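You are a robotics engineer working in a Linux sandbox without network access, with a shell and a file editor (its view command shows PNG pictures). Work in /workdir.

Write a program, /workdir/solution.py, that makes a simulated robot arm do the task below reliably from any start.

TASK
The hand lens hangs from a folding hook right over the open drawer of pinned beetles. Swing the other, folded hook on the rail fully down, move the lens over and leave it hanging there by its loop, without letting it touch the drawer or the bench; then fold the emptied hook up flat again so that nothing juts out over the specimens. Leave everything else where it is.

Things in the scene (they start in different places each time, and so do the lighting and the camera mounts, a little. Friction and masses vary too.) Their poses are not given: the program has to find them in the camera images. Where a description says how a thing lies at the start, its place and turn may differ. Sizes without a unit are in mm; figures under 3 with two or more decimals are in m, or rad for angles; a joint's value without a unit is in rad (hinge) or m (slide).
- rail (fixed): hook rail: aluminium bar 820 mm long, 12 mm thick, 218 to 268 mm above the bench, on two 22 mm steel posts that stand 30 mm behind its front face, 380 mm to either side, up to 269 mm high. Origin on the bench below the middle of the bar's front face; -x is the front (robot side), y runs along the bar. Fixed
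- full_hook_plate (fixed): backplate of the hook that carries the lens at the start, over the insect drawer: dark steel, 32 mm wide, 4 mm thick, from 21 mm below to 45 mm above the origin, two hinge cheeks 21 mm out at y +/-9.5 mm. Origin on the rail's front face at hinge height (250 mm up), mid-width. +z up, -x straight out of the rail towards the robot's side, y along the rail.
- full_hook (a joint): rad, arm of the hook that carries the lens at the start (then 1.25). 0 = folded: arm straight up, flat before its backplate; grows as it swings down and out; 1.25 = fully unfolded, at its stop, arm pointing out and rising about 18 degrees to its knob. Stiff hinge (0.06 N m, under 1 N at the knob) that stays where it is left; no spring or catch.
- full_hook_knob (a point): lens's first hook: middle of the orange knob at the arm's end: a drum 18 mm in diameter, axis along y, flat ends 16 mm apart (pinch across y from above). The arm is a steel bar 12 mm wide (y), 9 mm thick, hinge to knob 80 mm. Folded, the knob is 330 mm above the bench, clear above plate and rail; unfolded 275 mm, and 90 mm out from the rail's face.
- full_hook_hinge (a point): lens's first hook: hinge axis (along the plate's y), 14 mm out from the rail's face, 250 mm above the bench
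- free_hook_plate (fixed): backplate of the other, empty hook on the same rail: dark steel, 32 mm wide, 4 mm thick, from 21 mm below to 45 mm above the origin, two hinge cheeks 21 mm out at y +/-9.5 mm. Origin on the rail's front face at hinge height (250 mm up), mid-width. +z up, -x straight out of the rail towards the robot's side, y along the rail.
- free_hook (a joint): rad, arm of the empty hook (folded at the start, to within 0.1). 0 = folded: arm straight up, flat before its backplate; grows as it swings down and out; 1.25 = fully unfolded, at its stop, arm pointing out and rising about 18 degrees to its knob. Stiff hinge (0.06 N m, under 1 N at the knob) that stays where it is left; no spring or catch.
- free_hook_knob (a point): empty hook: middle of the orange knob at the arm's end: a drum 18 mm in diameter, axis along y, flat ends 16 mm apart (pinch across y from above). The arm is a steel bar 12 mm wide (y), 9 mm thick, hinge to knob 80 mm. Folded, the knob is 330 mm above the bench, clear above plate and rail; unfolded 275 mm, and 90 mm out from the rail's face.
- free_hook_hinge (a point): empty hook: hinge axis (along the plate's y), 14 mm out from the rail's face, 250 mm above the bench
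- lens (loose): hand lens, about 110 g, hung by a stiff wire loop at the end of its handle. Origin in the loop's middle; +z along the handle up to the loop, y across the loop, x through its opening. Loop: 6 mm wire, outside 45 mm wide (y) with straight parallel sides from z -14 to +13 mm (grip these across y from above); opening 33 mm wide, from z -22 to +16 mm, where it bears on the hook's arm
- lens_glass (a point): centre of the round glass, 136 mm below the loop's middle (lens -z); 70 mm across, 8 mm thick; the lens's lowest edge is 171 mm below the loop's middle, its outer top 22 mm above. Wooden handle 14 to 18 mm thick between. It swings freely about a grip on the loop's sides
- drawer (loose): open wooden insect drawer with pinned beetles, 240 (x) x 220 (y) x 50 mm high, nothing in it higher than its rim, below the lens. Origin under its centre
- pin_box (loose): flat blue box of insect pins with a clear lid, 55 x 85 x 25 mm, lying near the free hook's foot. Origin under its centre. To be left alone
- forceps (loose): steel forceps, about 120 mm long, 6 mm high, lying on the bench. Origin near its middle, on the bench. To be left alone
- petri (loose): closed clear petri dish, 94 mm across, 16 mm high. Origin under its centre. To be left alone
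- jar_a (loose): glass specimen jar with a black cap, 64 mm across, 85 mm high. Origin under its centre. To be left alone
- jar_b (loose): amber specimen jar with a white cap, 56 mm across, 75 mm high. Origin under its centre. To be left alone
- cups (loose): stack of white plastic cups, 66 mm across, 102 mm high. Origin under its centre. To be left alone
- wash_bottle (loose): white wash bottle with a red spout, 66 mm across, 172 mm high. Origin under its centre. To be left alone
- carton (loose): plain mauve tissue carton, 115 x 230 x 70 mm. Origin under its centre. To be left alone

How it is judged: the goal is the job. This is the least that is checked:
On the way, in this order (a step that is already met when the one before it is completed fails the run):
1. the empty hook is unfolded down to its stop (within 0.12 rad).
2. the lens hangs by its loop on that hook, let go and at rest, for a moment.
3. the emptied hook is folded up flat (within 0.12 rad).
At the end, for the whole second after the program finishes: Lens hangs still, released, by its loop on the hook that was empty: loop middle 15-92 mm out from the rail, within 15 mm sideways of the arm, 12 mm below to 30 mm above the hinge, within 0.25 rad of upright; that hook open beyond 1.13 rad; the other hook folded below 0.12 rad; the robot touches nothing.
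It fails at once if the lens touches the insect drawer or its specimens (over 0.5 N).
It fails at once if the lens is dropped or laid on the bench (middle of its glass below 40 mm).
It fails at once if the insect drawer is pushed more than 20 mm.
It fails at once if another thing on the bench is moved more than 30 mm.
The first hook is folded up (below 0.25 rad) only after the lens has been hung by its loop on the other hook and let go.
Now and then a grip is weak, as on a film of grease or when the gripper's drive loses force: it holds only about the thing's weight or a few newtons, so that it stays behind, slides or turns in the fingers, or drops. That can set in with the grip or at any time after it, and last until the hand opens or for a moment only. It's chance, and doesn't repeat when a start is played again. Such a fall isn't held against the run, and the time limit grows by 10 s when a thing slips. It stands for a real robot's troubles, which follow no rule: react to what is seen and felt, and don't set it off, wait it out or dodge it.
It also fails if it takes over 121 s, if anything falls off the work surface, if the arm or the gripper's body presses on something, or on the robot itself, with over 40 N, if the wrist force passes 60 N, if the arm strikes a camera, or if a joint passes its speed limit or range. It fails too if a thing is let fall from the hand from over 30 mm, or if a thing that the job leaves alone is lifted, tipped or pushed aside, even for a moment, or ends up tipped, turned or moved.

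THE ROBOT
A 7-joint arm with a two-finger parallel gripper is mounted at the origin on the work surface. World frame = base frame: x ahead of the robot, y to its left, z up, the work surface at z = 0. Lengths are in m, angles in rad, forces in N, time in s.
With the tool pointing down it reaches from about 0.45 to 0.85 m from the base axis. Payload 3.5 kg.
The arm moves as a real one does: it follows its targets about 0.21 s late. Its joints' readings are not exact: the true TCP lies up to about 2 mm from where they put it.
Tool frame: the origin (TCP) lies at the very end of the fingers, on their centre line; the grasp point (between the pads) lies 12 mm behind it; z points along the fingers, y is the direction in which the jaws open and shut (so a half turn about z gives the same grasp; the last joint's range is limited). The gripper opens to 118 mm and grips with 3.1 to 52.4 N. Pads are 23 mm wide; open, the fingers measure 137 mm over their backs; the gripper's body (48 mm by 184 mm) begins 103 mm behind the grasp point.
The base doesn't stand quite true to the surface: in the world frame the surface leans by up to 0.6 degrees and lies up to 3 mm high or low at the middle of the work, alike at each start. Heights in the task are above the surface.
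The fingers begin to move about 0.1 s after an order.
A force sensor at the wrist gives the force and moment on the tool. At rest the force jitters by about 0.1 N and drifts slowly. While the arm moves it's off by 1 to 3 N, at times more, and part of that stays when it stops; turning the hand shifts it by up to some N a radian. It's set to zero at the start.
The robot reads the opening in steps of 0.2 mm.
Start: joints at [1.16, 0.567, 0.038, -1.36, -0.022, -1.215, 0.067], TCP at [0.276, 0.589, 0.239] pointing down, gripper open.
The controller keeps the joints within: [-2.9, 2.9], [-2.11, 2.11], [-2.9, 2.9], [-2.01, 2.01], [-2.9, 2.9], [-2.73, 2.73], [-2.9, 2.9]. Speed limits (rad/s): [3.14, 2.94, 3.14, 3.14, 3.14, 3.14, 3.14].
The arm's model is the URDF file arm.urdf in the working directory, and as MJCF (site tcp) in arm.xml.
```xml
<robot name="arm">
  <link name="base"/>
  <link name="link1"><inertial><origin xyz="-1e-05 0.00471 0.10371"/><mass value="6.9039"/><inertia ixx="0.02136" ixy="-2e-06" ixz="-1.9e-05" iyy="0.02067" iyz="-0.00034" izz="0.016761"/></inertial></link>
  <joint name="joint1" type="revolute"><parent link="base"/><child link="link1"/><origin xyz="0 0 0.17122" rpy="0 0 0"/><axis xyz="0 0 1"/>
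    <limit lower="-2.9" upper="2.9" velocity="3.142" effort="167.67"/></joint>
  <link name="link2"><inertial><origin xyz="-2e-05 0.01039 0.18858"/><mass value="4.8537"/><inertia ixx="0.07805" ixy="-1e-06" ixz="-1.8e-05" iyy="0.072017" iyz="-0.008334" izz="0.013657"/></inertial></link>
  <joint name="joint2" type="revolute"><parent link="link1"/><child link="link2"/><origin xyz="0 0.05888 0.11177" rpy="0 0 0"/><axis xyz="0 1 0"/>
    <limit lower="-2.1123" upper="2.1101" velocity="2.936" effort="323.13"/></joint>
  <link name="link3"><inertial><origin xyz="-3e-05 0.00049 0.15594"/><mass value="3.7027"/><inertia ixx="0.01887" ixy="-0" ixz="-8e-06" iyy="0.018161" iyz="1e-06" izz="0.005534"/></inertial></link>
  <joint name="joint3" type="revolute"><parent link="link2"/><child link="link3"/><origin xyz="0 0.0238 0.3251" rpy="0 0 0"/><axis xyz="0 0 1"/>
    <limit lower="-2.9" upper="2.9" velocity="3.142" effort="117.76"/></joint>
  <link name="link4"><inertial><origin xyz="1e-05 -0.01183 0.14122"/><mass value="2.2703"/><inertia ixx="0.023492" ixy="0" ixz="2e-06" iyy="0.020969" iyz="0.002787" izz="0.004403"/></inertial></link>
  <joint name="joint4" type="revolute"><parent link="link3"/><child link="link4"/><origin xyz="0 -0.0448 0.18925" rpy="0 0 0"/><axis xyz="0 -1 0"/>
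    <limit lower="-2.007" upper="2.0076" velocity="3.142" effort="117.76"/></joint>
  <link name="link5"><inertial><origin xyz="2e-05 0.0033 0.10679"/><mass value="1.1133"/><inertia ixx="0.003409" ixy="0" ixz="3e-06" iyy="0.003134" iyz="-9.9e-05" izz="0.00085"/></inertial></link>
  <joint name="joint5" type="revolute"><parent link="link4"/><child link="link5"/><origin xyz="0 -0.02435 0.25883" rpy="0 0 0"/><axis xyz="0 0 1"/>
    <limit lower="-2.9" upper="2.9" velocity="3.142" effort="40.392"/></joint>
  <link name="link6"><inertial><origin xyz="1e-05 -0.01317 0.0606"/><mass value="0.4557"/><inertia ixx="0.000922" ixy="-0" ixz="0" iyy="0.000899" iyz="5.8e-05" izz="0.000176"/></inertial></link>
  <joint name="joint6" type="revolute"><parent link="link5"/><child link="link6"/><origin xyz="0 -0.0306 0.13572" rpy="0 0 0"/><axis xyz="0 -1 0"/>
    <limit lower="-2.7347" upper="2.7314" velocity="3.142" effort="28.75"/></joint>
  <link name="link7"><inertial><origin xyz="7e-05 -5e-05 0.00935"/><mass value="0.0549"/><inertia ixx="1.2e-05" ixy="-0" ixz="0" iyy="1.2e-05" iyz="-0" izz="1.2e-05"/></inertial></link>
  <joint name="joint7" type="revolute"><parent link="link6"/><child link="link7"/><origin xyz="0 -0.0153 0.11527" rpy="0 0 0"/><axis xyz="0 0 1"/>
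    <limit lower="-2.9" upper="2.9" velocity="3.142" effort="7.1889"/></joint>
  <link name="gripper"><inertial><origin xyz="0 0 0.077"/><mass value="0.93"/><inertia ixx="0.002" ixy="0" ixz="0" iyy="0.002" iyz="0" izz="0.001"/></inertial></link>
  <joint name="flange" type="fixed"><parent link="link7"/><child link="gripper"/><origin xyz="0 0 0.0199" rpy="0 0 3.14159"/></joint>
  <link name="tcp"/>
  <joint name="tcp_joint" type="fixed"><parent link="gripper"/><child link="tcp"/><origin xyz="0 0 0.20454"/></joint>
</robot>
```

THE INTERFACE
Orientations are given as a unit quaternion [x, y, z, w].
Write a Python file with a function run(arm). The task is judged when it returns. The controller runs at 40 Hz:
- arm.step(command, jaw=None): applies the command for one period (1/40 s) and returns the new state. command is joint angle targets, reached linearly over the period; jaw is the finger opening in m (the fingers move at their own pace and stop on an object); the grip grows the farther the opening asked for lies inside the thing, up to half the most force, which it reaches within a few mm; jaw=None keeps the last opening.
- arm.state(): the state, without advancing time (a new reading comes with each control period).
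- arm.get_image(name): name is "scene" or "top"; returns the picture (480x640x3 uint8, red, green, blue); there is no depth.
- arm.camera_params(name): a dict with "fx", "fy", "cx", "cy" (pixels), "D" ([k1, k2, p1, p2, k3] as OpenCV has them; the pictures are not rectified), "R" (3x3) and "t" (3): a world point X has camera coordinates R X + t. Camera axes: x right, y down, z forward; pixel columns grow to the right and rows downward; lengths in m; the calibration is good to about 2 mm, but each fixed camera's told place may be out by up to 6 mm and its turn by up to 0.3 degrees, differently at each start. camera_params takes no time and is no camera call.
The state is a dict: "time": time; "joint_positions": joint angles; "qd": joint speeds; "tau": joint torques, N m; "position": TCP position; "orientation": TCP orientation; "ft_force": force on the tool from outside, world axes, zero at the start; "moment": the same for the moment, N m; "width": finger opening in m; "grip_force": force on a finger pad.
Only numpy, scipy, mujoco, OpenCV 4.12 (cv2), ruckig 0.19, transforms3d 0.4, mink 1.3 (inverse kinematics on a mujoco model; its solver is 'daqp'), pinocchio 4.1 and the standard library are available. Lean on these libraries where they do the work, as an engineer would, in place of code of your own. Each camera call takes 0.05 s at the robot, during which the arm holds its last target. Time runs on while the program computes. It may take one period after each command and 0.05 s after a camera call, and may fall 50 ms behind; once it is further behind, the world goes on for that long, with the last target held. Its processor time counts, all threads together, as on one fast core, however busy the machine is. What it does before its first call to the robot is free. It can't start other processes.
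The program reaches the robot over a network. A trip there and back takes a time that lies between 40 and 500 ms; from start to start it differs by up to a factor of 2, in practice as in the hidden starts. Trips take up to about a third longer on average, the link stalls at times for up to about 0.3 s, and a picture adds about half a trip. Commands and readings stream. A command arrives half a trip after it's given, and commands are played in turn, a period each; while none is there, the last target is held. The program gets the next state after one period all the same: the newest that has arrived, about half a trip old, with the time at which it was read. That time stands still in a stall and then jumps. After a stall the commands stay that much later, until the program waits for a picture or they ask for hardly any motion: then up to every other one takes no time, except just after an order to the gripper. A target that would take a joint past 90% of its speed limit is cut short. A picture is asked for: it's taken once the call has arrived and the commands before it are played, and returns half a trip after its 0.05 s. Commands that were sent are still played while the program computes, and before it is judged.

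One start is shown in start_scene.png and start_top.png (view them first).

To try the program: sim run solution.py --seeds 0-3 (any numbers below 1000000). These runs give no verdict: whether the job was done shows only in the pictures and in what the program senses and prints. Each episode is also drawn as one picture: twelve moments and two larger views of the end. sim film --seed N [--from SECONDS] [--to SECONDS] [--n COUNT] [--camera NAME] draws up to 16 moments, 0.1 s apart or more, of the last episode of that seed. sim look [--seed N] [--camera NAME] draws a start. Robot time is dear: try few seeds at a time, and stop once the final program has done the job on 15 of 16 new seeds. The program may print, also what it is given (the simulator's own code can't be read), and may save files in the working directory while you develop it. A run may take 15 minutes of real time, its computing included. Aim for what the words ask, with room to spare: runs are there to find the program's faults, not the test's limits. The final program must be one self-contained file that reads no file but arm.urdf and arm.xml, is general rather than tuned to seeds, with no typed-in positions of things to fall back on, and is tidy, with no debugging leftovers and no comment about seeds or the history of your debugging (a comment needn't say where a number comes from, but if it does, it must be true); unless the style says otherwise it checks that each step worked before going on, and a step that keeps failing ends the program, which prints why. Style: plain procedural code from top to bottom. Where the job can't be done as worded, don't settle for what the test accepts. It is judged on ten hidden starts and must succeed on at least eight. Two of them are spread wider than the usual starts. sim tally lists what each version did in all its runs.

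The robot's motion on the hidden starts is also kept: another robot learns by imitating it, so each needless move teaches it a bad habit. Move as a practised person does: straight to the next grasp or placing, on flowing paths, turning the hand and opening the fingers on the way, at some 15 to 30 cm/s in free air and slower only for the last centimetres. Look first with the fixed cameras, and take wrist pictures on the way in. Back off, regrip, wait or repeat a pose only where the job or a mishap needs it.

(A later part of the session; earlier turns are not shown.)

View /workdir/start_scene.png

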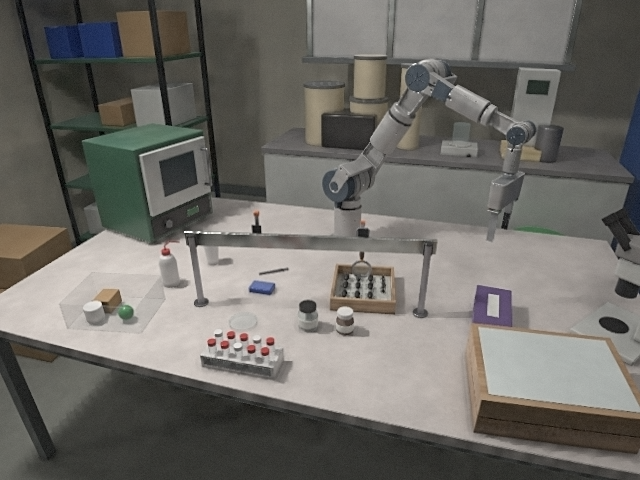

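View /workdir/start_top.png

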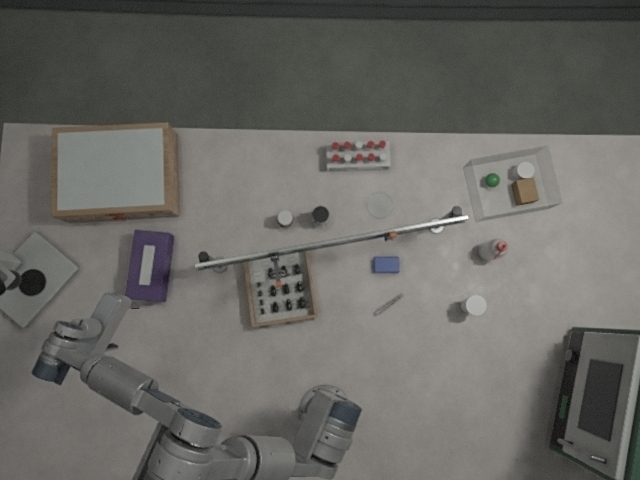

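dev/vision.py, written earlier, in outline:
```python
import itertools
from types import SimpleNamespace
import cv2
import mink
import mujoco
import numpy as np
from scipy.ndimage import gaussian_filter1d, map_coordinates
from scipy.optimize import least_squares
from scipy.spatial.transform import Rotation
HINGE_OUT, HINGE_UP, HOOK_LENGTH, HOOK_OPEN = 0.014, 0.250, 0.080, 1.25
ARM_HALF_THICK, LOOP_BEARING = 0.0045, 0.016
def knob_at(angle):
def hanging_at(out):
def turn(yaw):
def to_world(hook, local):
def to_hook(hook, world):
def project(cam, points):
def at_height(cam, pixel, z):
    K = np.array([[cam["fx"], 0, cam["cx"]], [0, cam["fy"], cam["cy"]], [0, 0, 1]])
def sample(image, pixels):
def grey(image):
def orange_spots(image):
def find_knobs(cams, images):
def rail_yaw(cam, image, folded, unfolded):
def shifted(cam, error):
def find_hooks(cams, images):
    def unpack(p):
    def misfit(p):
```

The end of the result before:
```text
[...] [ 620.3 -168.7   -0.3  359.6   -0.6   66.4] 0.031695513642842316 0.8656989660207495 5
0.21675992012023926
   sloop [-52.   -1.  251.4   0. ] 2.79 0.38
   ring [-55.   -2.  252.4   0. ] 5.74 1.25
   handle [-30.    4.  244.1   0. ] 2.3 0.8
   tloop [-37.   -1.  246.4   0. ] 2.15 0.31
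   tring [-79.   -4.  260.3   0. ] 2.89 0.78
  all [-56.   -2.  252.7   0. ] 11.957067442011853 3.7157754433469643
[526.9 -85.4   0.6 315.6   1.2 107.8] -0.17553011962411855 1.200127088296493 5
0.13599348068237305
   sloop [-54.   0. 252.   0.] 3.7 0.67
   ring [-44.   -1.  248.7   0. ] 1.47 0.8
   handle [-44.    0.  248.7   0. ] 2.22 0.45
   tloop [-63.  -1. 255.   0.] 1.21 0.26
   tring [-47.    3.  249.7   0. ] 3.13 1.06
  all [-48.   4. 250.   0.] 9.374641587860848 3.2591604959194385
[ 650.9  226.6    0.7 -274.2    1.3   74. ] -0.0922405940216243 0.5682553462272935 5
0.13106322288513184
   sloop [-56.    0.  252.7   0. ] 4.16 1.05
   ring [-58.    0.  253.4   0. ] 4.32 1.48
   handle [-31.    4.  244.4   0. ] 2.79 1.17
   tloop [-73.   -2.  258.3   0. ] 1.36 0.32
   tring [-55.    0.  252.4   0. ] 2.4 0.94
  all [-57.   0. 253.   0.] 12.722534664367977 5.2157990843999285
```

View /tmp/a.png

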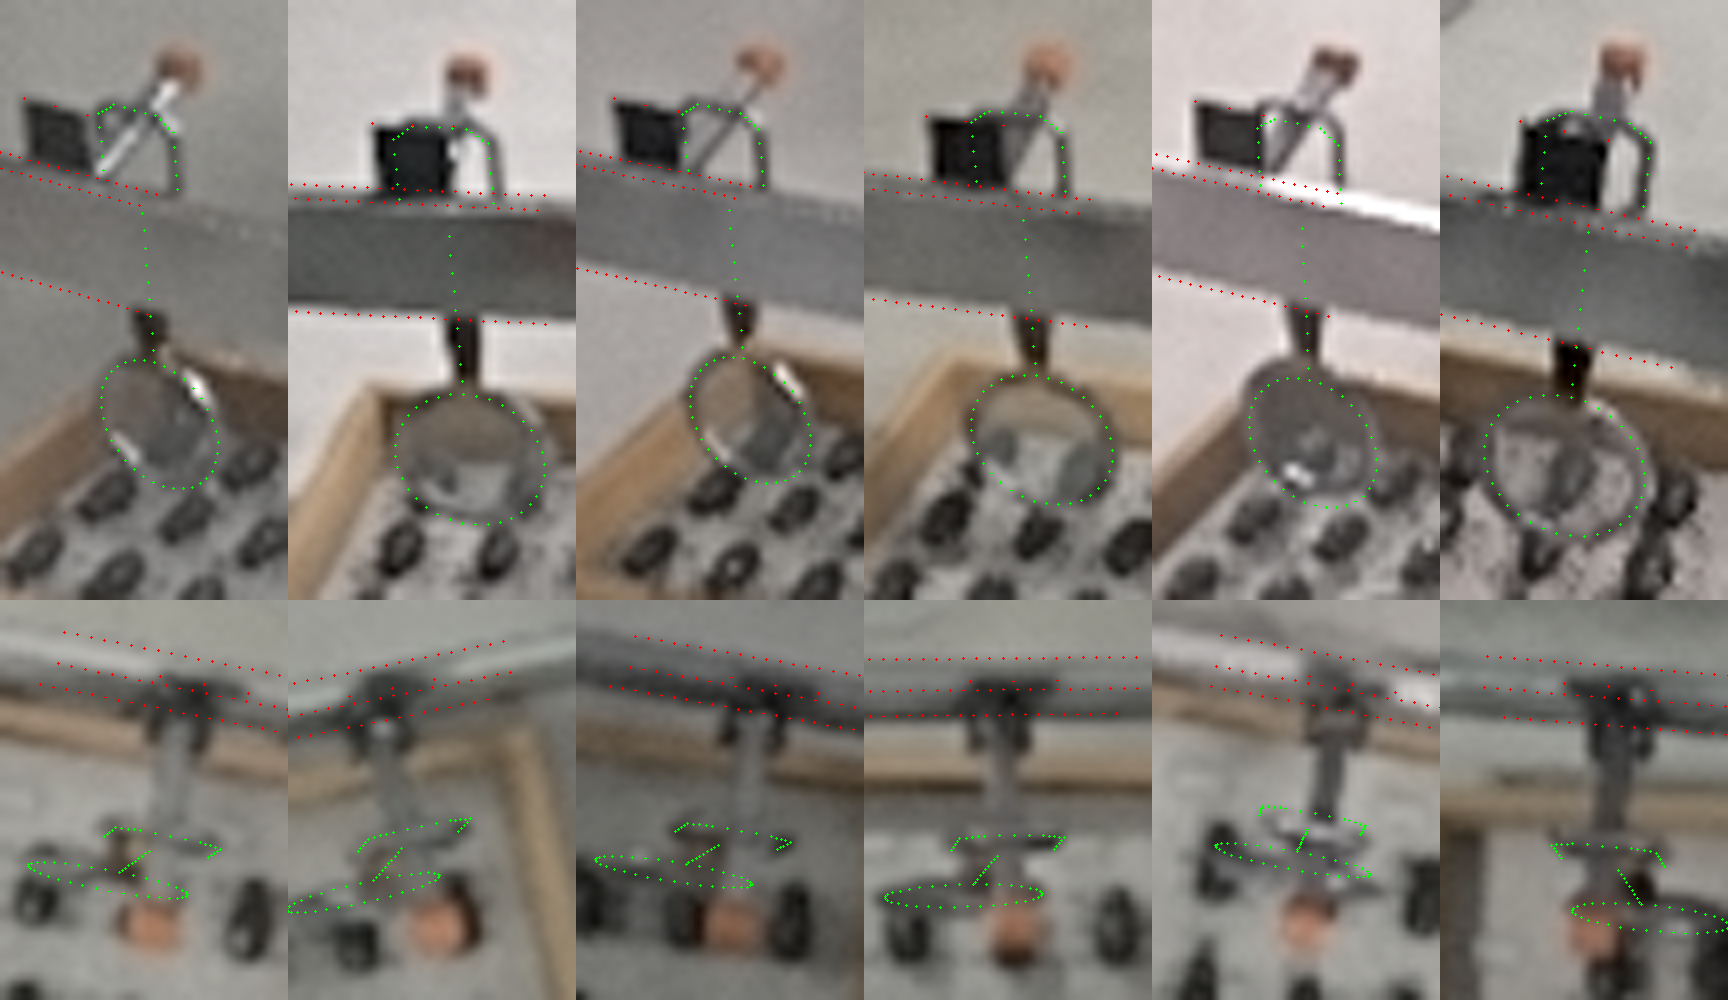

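```bash
cd /workdir; cat > dev/motion.py <<'E'

PERIOD = 1 / 40

def connect(arm):
    model = mujoco.MjModel.from_xml_path("arm.xml")
    state = arm.state()
    config = mink.Configuration(model, state["joint_positions"])
    tool = mink.FrameTask("tcp", "site", position_cost=1.0, orientation_cost=[0.3, 0.02, 0.3])
    elbow = mink.PostureTask(model, cost=[0, 0, 0.003, 0, 0, 0, 0])
    elbow.set_target(state["joint_positions"])
    pose = config.get_transform_frame_to_world("tcp", "site")
    x = pose.rotation().as_matrix()[:, 0]
    return SimpleNamespace(arm=arm, config=config, tool=tool, elbow=elbow, state=state,
                           limits=[mink.ConfigurationLimit(model, min_distance_from_limits=0.03)],
                           place=pose.translation().copy(), yaw=np.arctan2(x[1], x[0]))

def command(bot, place, yaw, jaw=None):
    down = mink.SO3.from_matrix(turn(yaw) @ np.diag([1.0, -1.0, -1.0]))
    bot.tool.set_target(mink.SE3.from_rotation_and_translation(down, place))
    for _ in range(2):
        speed = mink.solve_ik(bot.config, [bot.tool, bot.elbow], PERIOD, "daqp", damping=1e-6, limits=bot.limits)
        bot.config.integrate_inplace(speed, PERIOD)
    bot.place, bot.yaw = np.array(place), yaw
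    bot.state = bot.arm.step(bot.config.q, jaw)

def hold(bot, seconds, jaw=None):
    for _ in range(round(seconds / PERIOD)):
        command(bot, bot.place, bot.yaw, jaw)

def plan(points, speeds, accel=0.6):
    points = np.asarray(points)
    lengths = np.linalg.norm(np.diff(points, axis=0), axis=1)
    ...

def glide(bot, legs, yaw=None, jaw=None, smooth=0.12):
    points = np.array([bot.place] + [p for p, _ in legs])
    times = np.concatenate([[0], np.cumsum(np.linalg.norm(np.diff(points, axis=0), axis=1) / [s for _, s in legs])])
    t = np.arange(-2.5 * smooth, times[-1] + 2.5 * smooth + PERIOD, PERIOD)
    path = gaussian_filter1d(np.stack([np.interp(t, times, c) for c in points.T], 1), smooth / PERIOD, axis=0, mode="nearest", truncate=2.5)
    s = np.clip(np.linspace(0, 1.25, len(t)), 0, 1)
    yaws = bot.yaw + (0 if yaw is None else yaw - bot.yaw) * s * s * (3 - 2 * s)
    for p, a in zip(path, yaws):
        command(bot, p, a, jaw)
E
cat > dev/log.py <<'E'

import pickle as _pk, time as _tm, traceback as _tb, builtins as _bi
_run = run
class _Log:
    def __init__(s, arm): s.a=arm; s.rows=[]; s.ims=[]; s.notes=[]; s.jaw=0.118
    def step(s, q, jaw=None):
        st=s.a.step(q,jaw)
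        if jaw is not None: s.jaw=jaw
        s.rows.append((np.array(q),s.jaw,st)); return st
    def state(s): return s.a.state()
    def camera_params(s,n): return s.a.camera_params(n)
    def get_image(s,n):
        im=s.a.get_image(n); s.ims.append((n,len(s.rows),s.a.state(),im)); return im
def run(arm):
    L=_Log(arm)
    try: _run(L)
    except Exception: print(_tb.format_exc())
    cams={n:arm.camera_params(n) for n in('scene','top')}
    key='%06d'%(abs(cams['top']['t'][0])*1e7%1e6)
    _pk.dump(dict(rows=L.rows,ims=L.ims,cams=cams),open(f'/workdir/data/r{key}.pkl','wb'))
    print('LOG',key)
E
cat > dev/exp1.py <<'E'

def run(arm):
    bot=connect(arm)
    cams={n:arm.camera_params(n) for n in('scene','top')}
    ims={n:arm.get_image(n) for n in cams}
    free,full,cams=find_hooks(cams,ims)
    def snap():
        for n in cams: arm.get_image(n)
    D=np.array([0,0,-.012]);U=np.array([0,0,1.])
    k=to_world(free,knob_at(free.angle))+D
    via=bot.place*.6+k*.4;via[2]=.37
    glide(bot,[(via,.3),(k+U*.05,.3),(k,.1)],yaw=free.yaw,jaw=.045)
    hold(bot,.6);snap();f0=bot.state['ft_force']
    for w in np.linspace(.04,.014,60): command(bot,bot.place,bot.yaw,w)
    hold(bot,.6)
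    e=(bot.state['width']-.016)/2*np.sign(((bot.state['ft_force']-f0)@turn(free.yaw))[1])
    print('e',e,bot.state['width'],bot.state['ft_force']-f0)
    sh=turn(free.yaw)@[0,e,0];free.origin+=sh;full.origin+=sh
    glide(bot,[(k+sh,.03)]);hold(bot,.6);snap()
    glide(bot,[(to_world(free,knob_at(a))+D,.08) for a in np.linspace(free.angle,1.27,20)[1:]])
    hold(bot,.6);snap()
    hold(bot,.6,.07)
    g=hanging_at(.055)+D
    glide(bot,[(bot.place+U*.055,.15),(to_world(full,g)+U*.08,.25),(to_world(full,g),.1)])
    hold(bot,.6);snap()
    hold(bot,1.2,.035);snap()
    L=U*.010
    glide(bot,[(to_world(full,g+L),.04),(to_world(full,hanging_at(.09)+D+L),.05),(to_world(full,hanging_at(.09)+D+L+[-.045,0,0]),.1),(to_world(free,hanging_at(.09)+D+L+[-.045,0,0]),.18)])
    hold(bot,.5);snap()
    glide(bot,[(to_world(free,hanging_at(.09)+D+L),.05),(to_world(free,g+L),.05)]);hold(bot,.5)
    glide(bot,[(to_world(free,g-U*.003),.01)]);hold(bot,.6)
    hold(bot,.6,.07);snap()
    k=to_world(full,knob_at(1.25))+D
    glide(bot,[(bot.place+U*.08,.15),(k+U*.055,.25),(k,.1)])
    hold(bot,1.2,.014)
    glide(bot,[(to_world(full,knob_at(a))+D,.08) for a in np.linspace(1.25,0,20)[1:]])
    hold(bot,.6);hold(bot,.6,.05)
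    glide(bot,[(bot.place+U*.05,.15)])
    for i in range(4): arm.get_image('scene')
E
cat dev/vision.py dev/motion.py dev/exp1.py dev/log.py > dev/t.py; time sim run dev/t.py --seeds 0,3; ls pics data
```

```text
seed 0: ran (42.55 s, 0.28 s of it while the program computed)
  peaks (forces smoothed over 0.04 s; joint_speed as a share of its limit): {'wrist_N': 30.7, 'joint_speed': 0.18}
  printed:
    [ 529.80893215 -238.91458282    2.36586366  328.26960831    1.58845952
      105.83938238] -0.20761621019232 2.2789540643263573 5
    e 8.299999999999974e-05 0.015834 [-3.2709306  -5.83059761  2.85492988]
    LOG 179701
seed 3: ran (41.12 s, 0.26 s of it while the program computed)
  peaks (forces smoothed over 0.04 s; joint_speed as a share of its limit): {'wrist_N': 34.62, 'joint_speed': 0.16}
  printed:
    [ 6.20501837e+02 -1.68578164e+02 -3.09886688e-01  3.59496006e+02
     -5.83315508e-01  6.66363400e+01] 0.03162240837478342 0.7979702431631052 5
    e -8.299999999999974e-05 0.015834 [-2.20782359 16.49592268  7.20825849]
    LOG 268479
seed 0 drawn, picture: /workdir/pics/film_8_0.png
seed 3 drawn, picture: /workdir/pics/film_8_3.png
2 run
data:
r179701.pkl
r268479.pkl
s0.pkl
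s1.pkl
s2.pkl
s3.pkl
s4.pkl
s5.pkl

pics:
film_8_0.png
film_8_3.png
look_1.png

real	1m8.681s
user	0m0.043s
sys	0m0.023s
```

View /workdir/pics/film_8_0.png

```bash
cd /workdir; python -c "import matplotlib; print(matplotlib.__version__)"; cat > dev/plot.py <<'E'
import sys,pickle,cv2,numpy as np,mujoco
m=mujoco.MjModel.from_xml_path('/workdir/arm.xml');dd=mujoco.MjData(m)
def fk(q):
    dd.qpos[:]=q;mujoco.mj_kinematics(m,dd);return dd.site_xpos[0].copy()
def load(k):
    d=pickle.load(open(f'/workdir/data/r{k}.pkl','rb'));R=d['rows']
    d['cmd']=np.array([fk(r[0]) for r in R]);d['jaw']=np.array([r[1] for r in R])
    for n in R[0][2]: d[n]=np.array([r[2][n] for r in R])
    return d
def panel(Y,name,a,W=1600,H=190):
    im=np.full((H,W,3),255,np.uint8);lo,hi=Y.min(),Y.max()+1e-9
    for v in np.linspace(lo,hi,5):
        y=int(H-8-(v-lo)/(hi-lo)*(H-16));cv2.line(im,(0,y),(W,y),(220,)*3);cv2.putText(im,'%.3g'%v,(0,y+4),0,.4,(0,0,0))
    for i in range(len(Y)):
        if (i+a)%40==0: x=int(40+i/len(Y)*(W-40));cv2.line(im,(x,0),(x,H),(220,)*3);cv2.putText(im,str((i+a)//40),(x,H-2),0,.35,(0,0,0))
    for c,col in zip(Y.T,[(0,0,255),(0,150,0),(255,0,0),(0,0,0)]):
        cv2.polylines(im,[np.stack([40+np.arange(len(Y))/len(Y)*(W-40),H-8-(c-lo)/(hi-lo)*(H-16)],1).astype(np.int32)],False,col)
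    cv2.putText(im,name,(60,14),0,.5,(0,0,0));return im
if __name__=='__main__':
    d=load(sys.argv[1]);a,b=(int(float(x)*40) for x in sys.argv[2:4]) if len(sys.argv)>3 else (0,None);s=slice(a,b)
    P=[(np.c_[d['position'][:,2],d['cmd'][:,2]]*1e3,'z read, cmd'),(np.c_[np.gradient(d['cmd'],axis=0)*40,np.linalg.norm(np.gradient(d['cmd'],axis=0)*40,axis=1)],'vel'),(d['ft_force'],'F'),(d['moment'],'M'),(np.c_[d['width'],d['jaw']]*1e3,'width'),(d['grip_force'][:,None],'grip'),((d['position']-d['cmd']).clip(-.004,.004)*1e3,'read-cmd')]
    cv2.imwrite('/tmp/p.png',np.vstack([panel(y[s],n,a) for y,n in P]))
E
python dev/plot.py 268479
```

View /tmp/p.png

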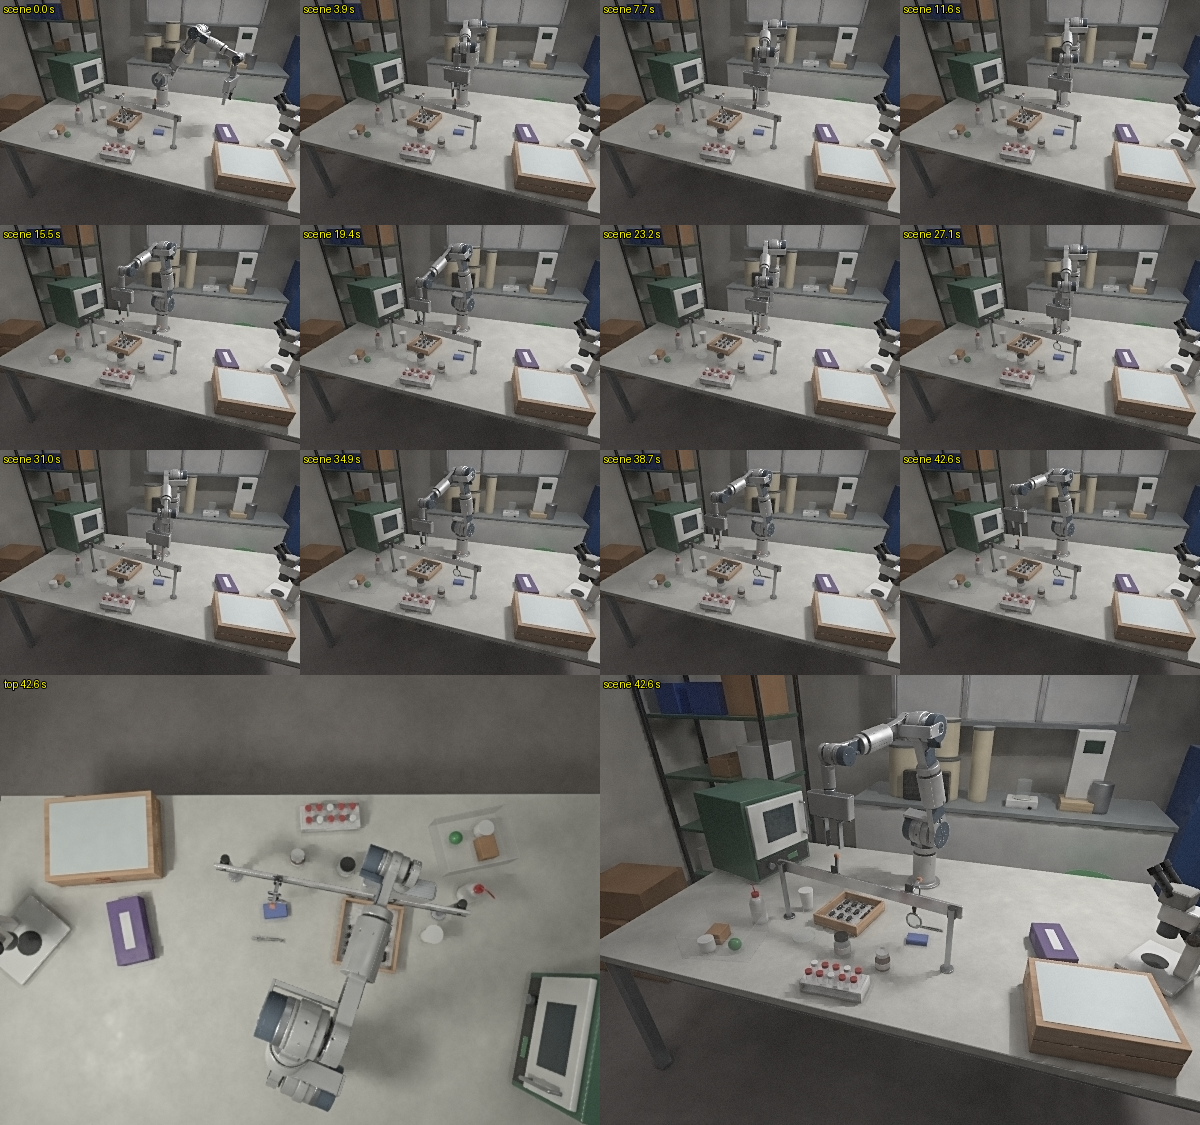

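```text
Traceback (most recent call last):
  File "<string>", line 1, in <module>
    import matplotlib; print(matplotlib.__version__)
    ^^^^^^^^^^^^^^^^^
ModuleNotFoundError: No module named 'matplotlib'
```

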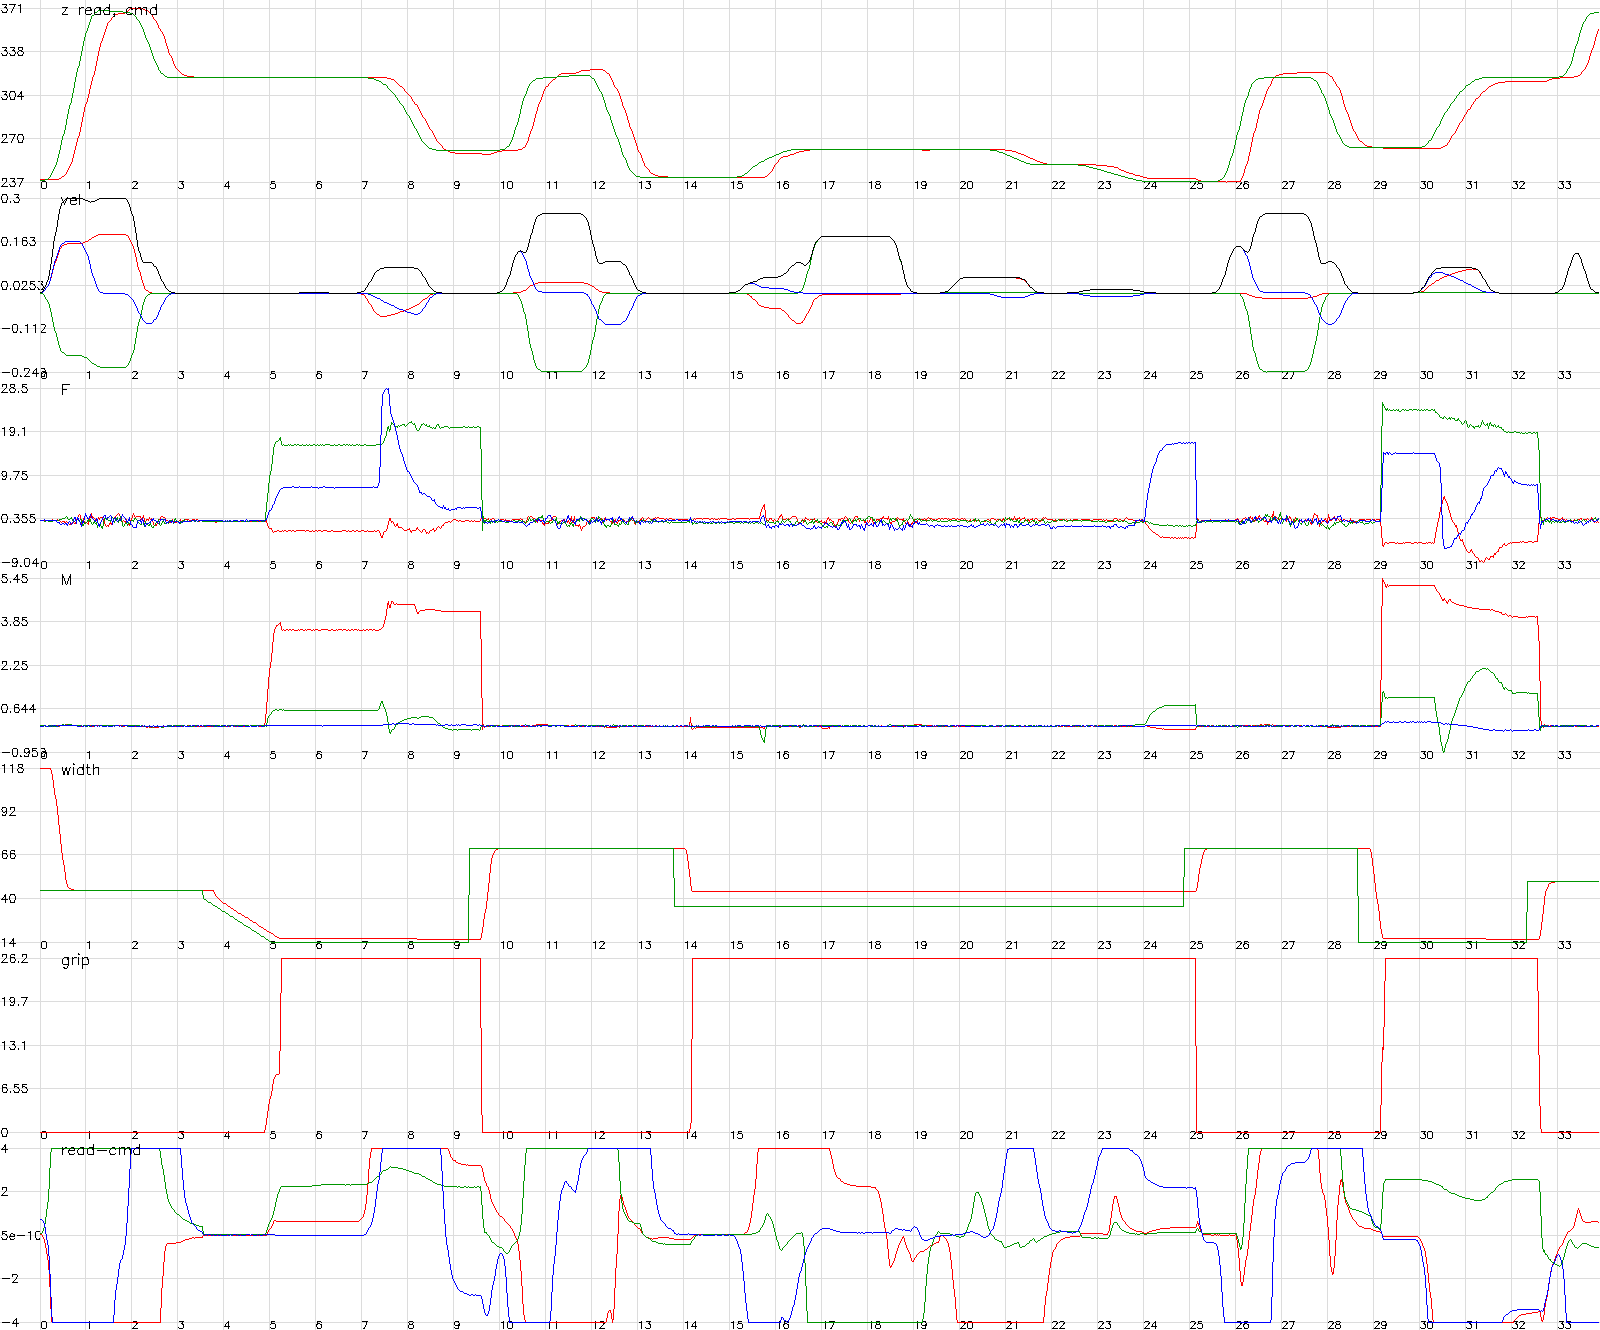

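```bash
cd /workdir; cat > dev/a1.py <<'E'
import sys;sys.path.insert(0,'dev')
from plot import *
d=load(sys.argv[1]);Q=np.array([r[0] for r in d['rows']]);q=d['joint_positions']
P=[]
for j in (0,1,3,5):
    P.append(panel(np.c_[((q-Q)[:,j]*1e3).clip(-15,15),np.gradient(Q[:,j])*40*30],f'j{j+1} err mrad, vel*30',0))
P.append(panel(((q-Q)[:,[2,4,6]]*1e3).clip(-15,15),'j3 5 7',0))
P.append(panel(Q[:,[2,4,6]],'j3 5 7',0))
P.append(panel(np.diff(d['time']).clip(0,.2)[:,None],'dt',0))
cv2.imwrite('/tmp/p.png',np.vstack(P))
E
python dev/a1.py 268479
cat > dev/a2.py <<'E'
import sys;sys.path.insert(0,'dev')
from plot import *
from vision import project
rows=[]
for k in sys.argv[1:]:
    d=load(k)
    for cam,(w,up,dn) in (('scene',(40,60,70)),('top',(40,45,45))):
        R=[]
        for n,i,st,im in d['ims'][2:16]:
            if n!=cam: continue
            p=project(d['cams'][n],st['position']+([0,0,.14] if n=='top' else 0));x,y=p.astype(int)
            c=cv2.resize(im[y-up:y+dn,x-w:x+w,::-1],None,fx=3.2,fy=3.2,interpolation=cv2.INTER_CUBIC)
            cv2.circle(c,tuple(((p-[x-w,y-up]+.5)*3.2).astype(int).tolist()),2,(0,255,0),-1);R.append(c)
        rows.append(np.hstack(R))
cv2.imwrite('/tmp/a.png',np.vstack(rows))
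E
python dev/a2.py 179701 268479
```

View /tmp/p.png

View /tmp/a.png

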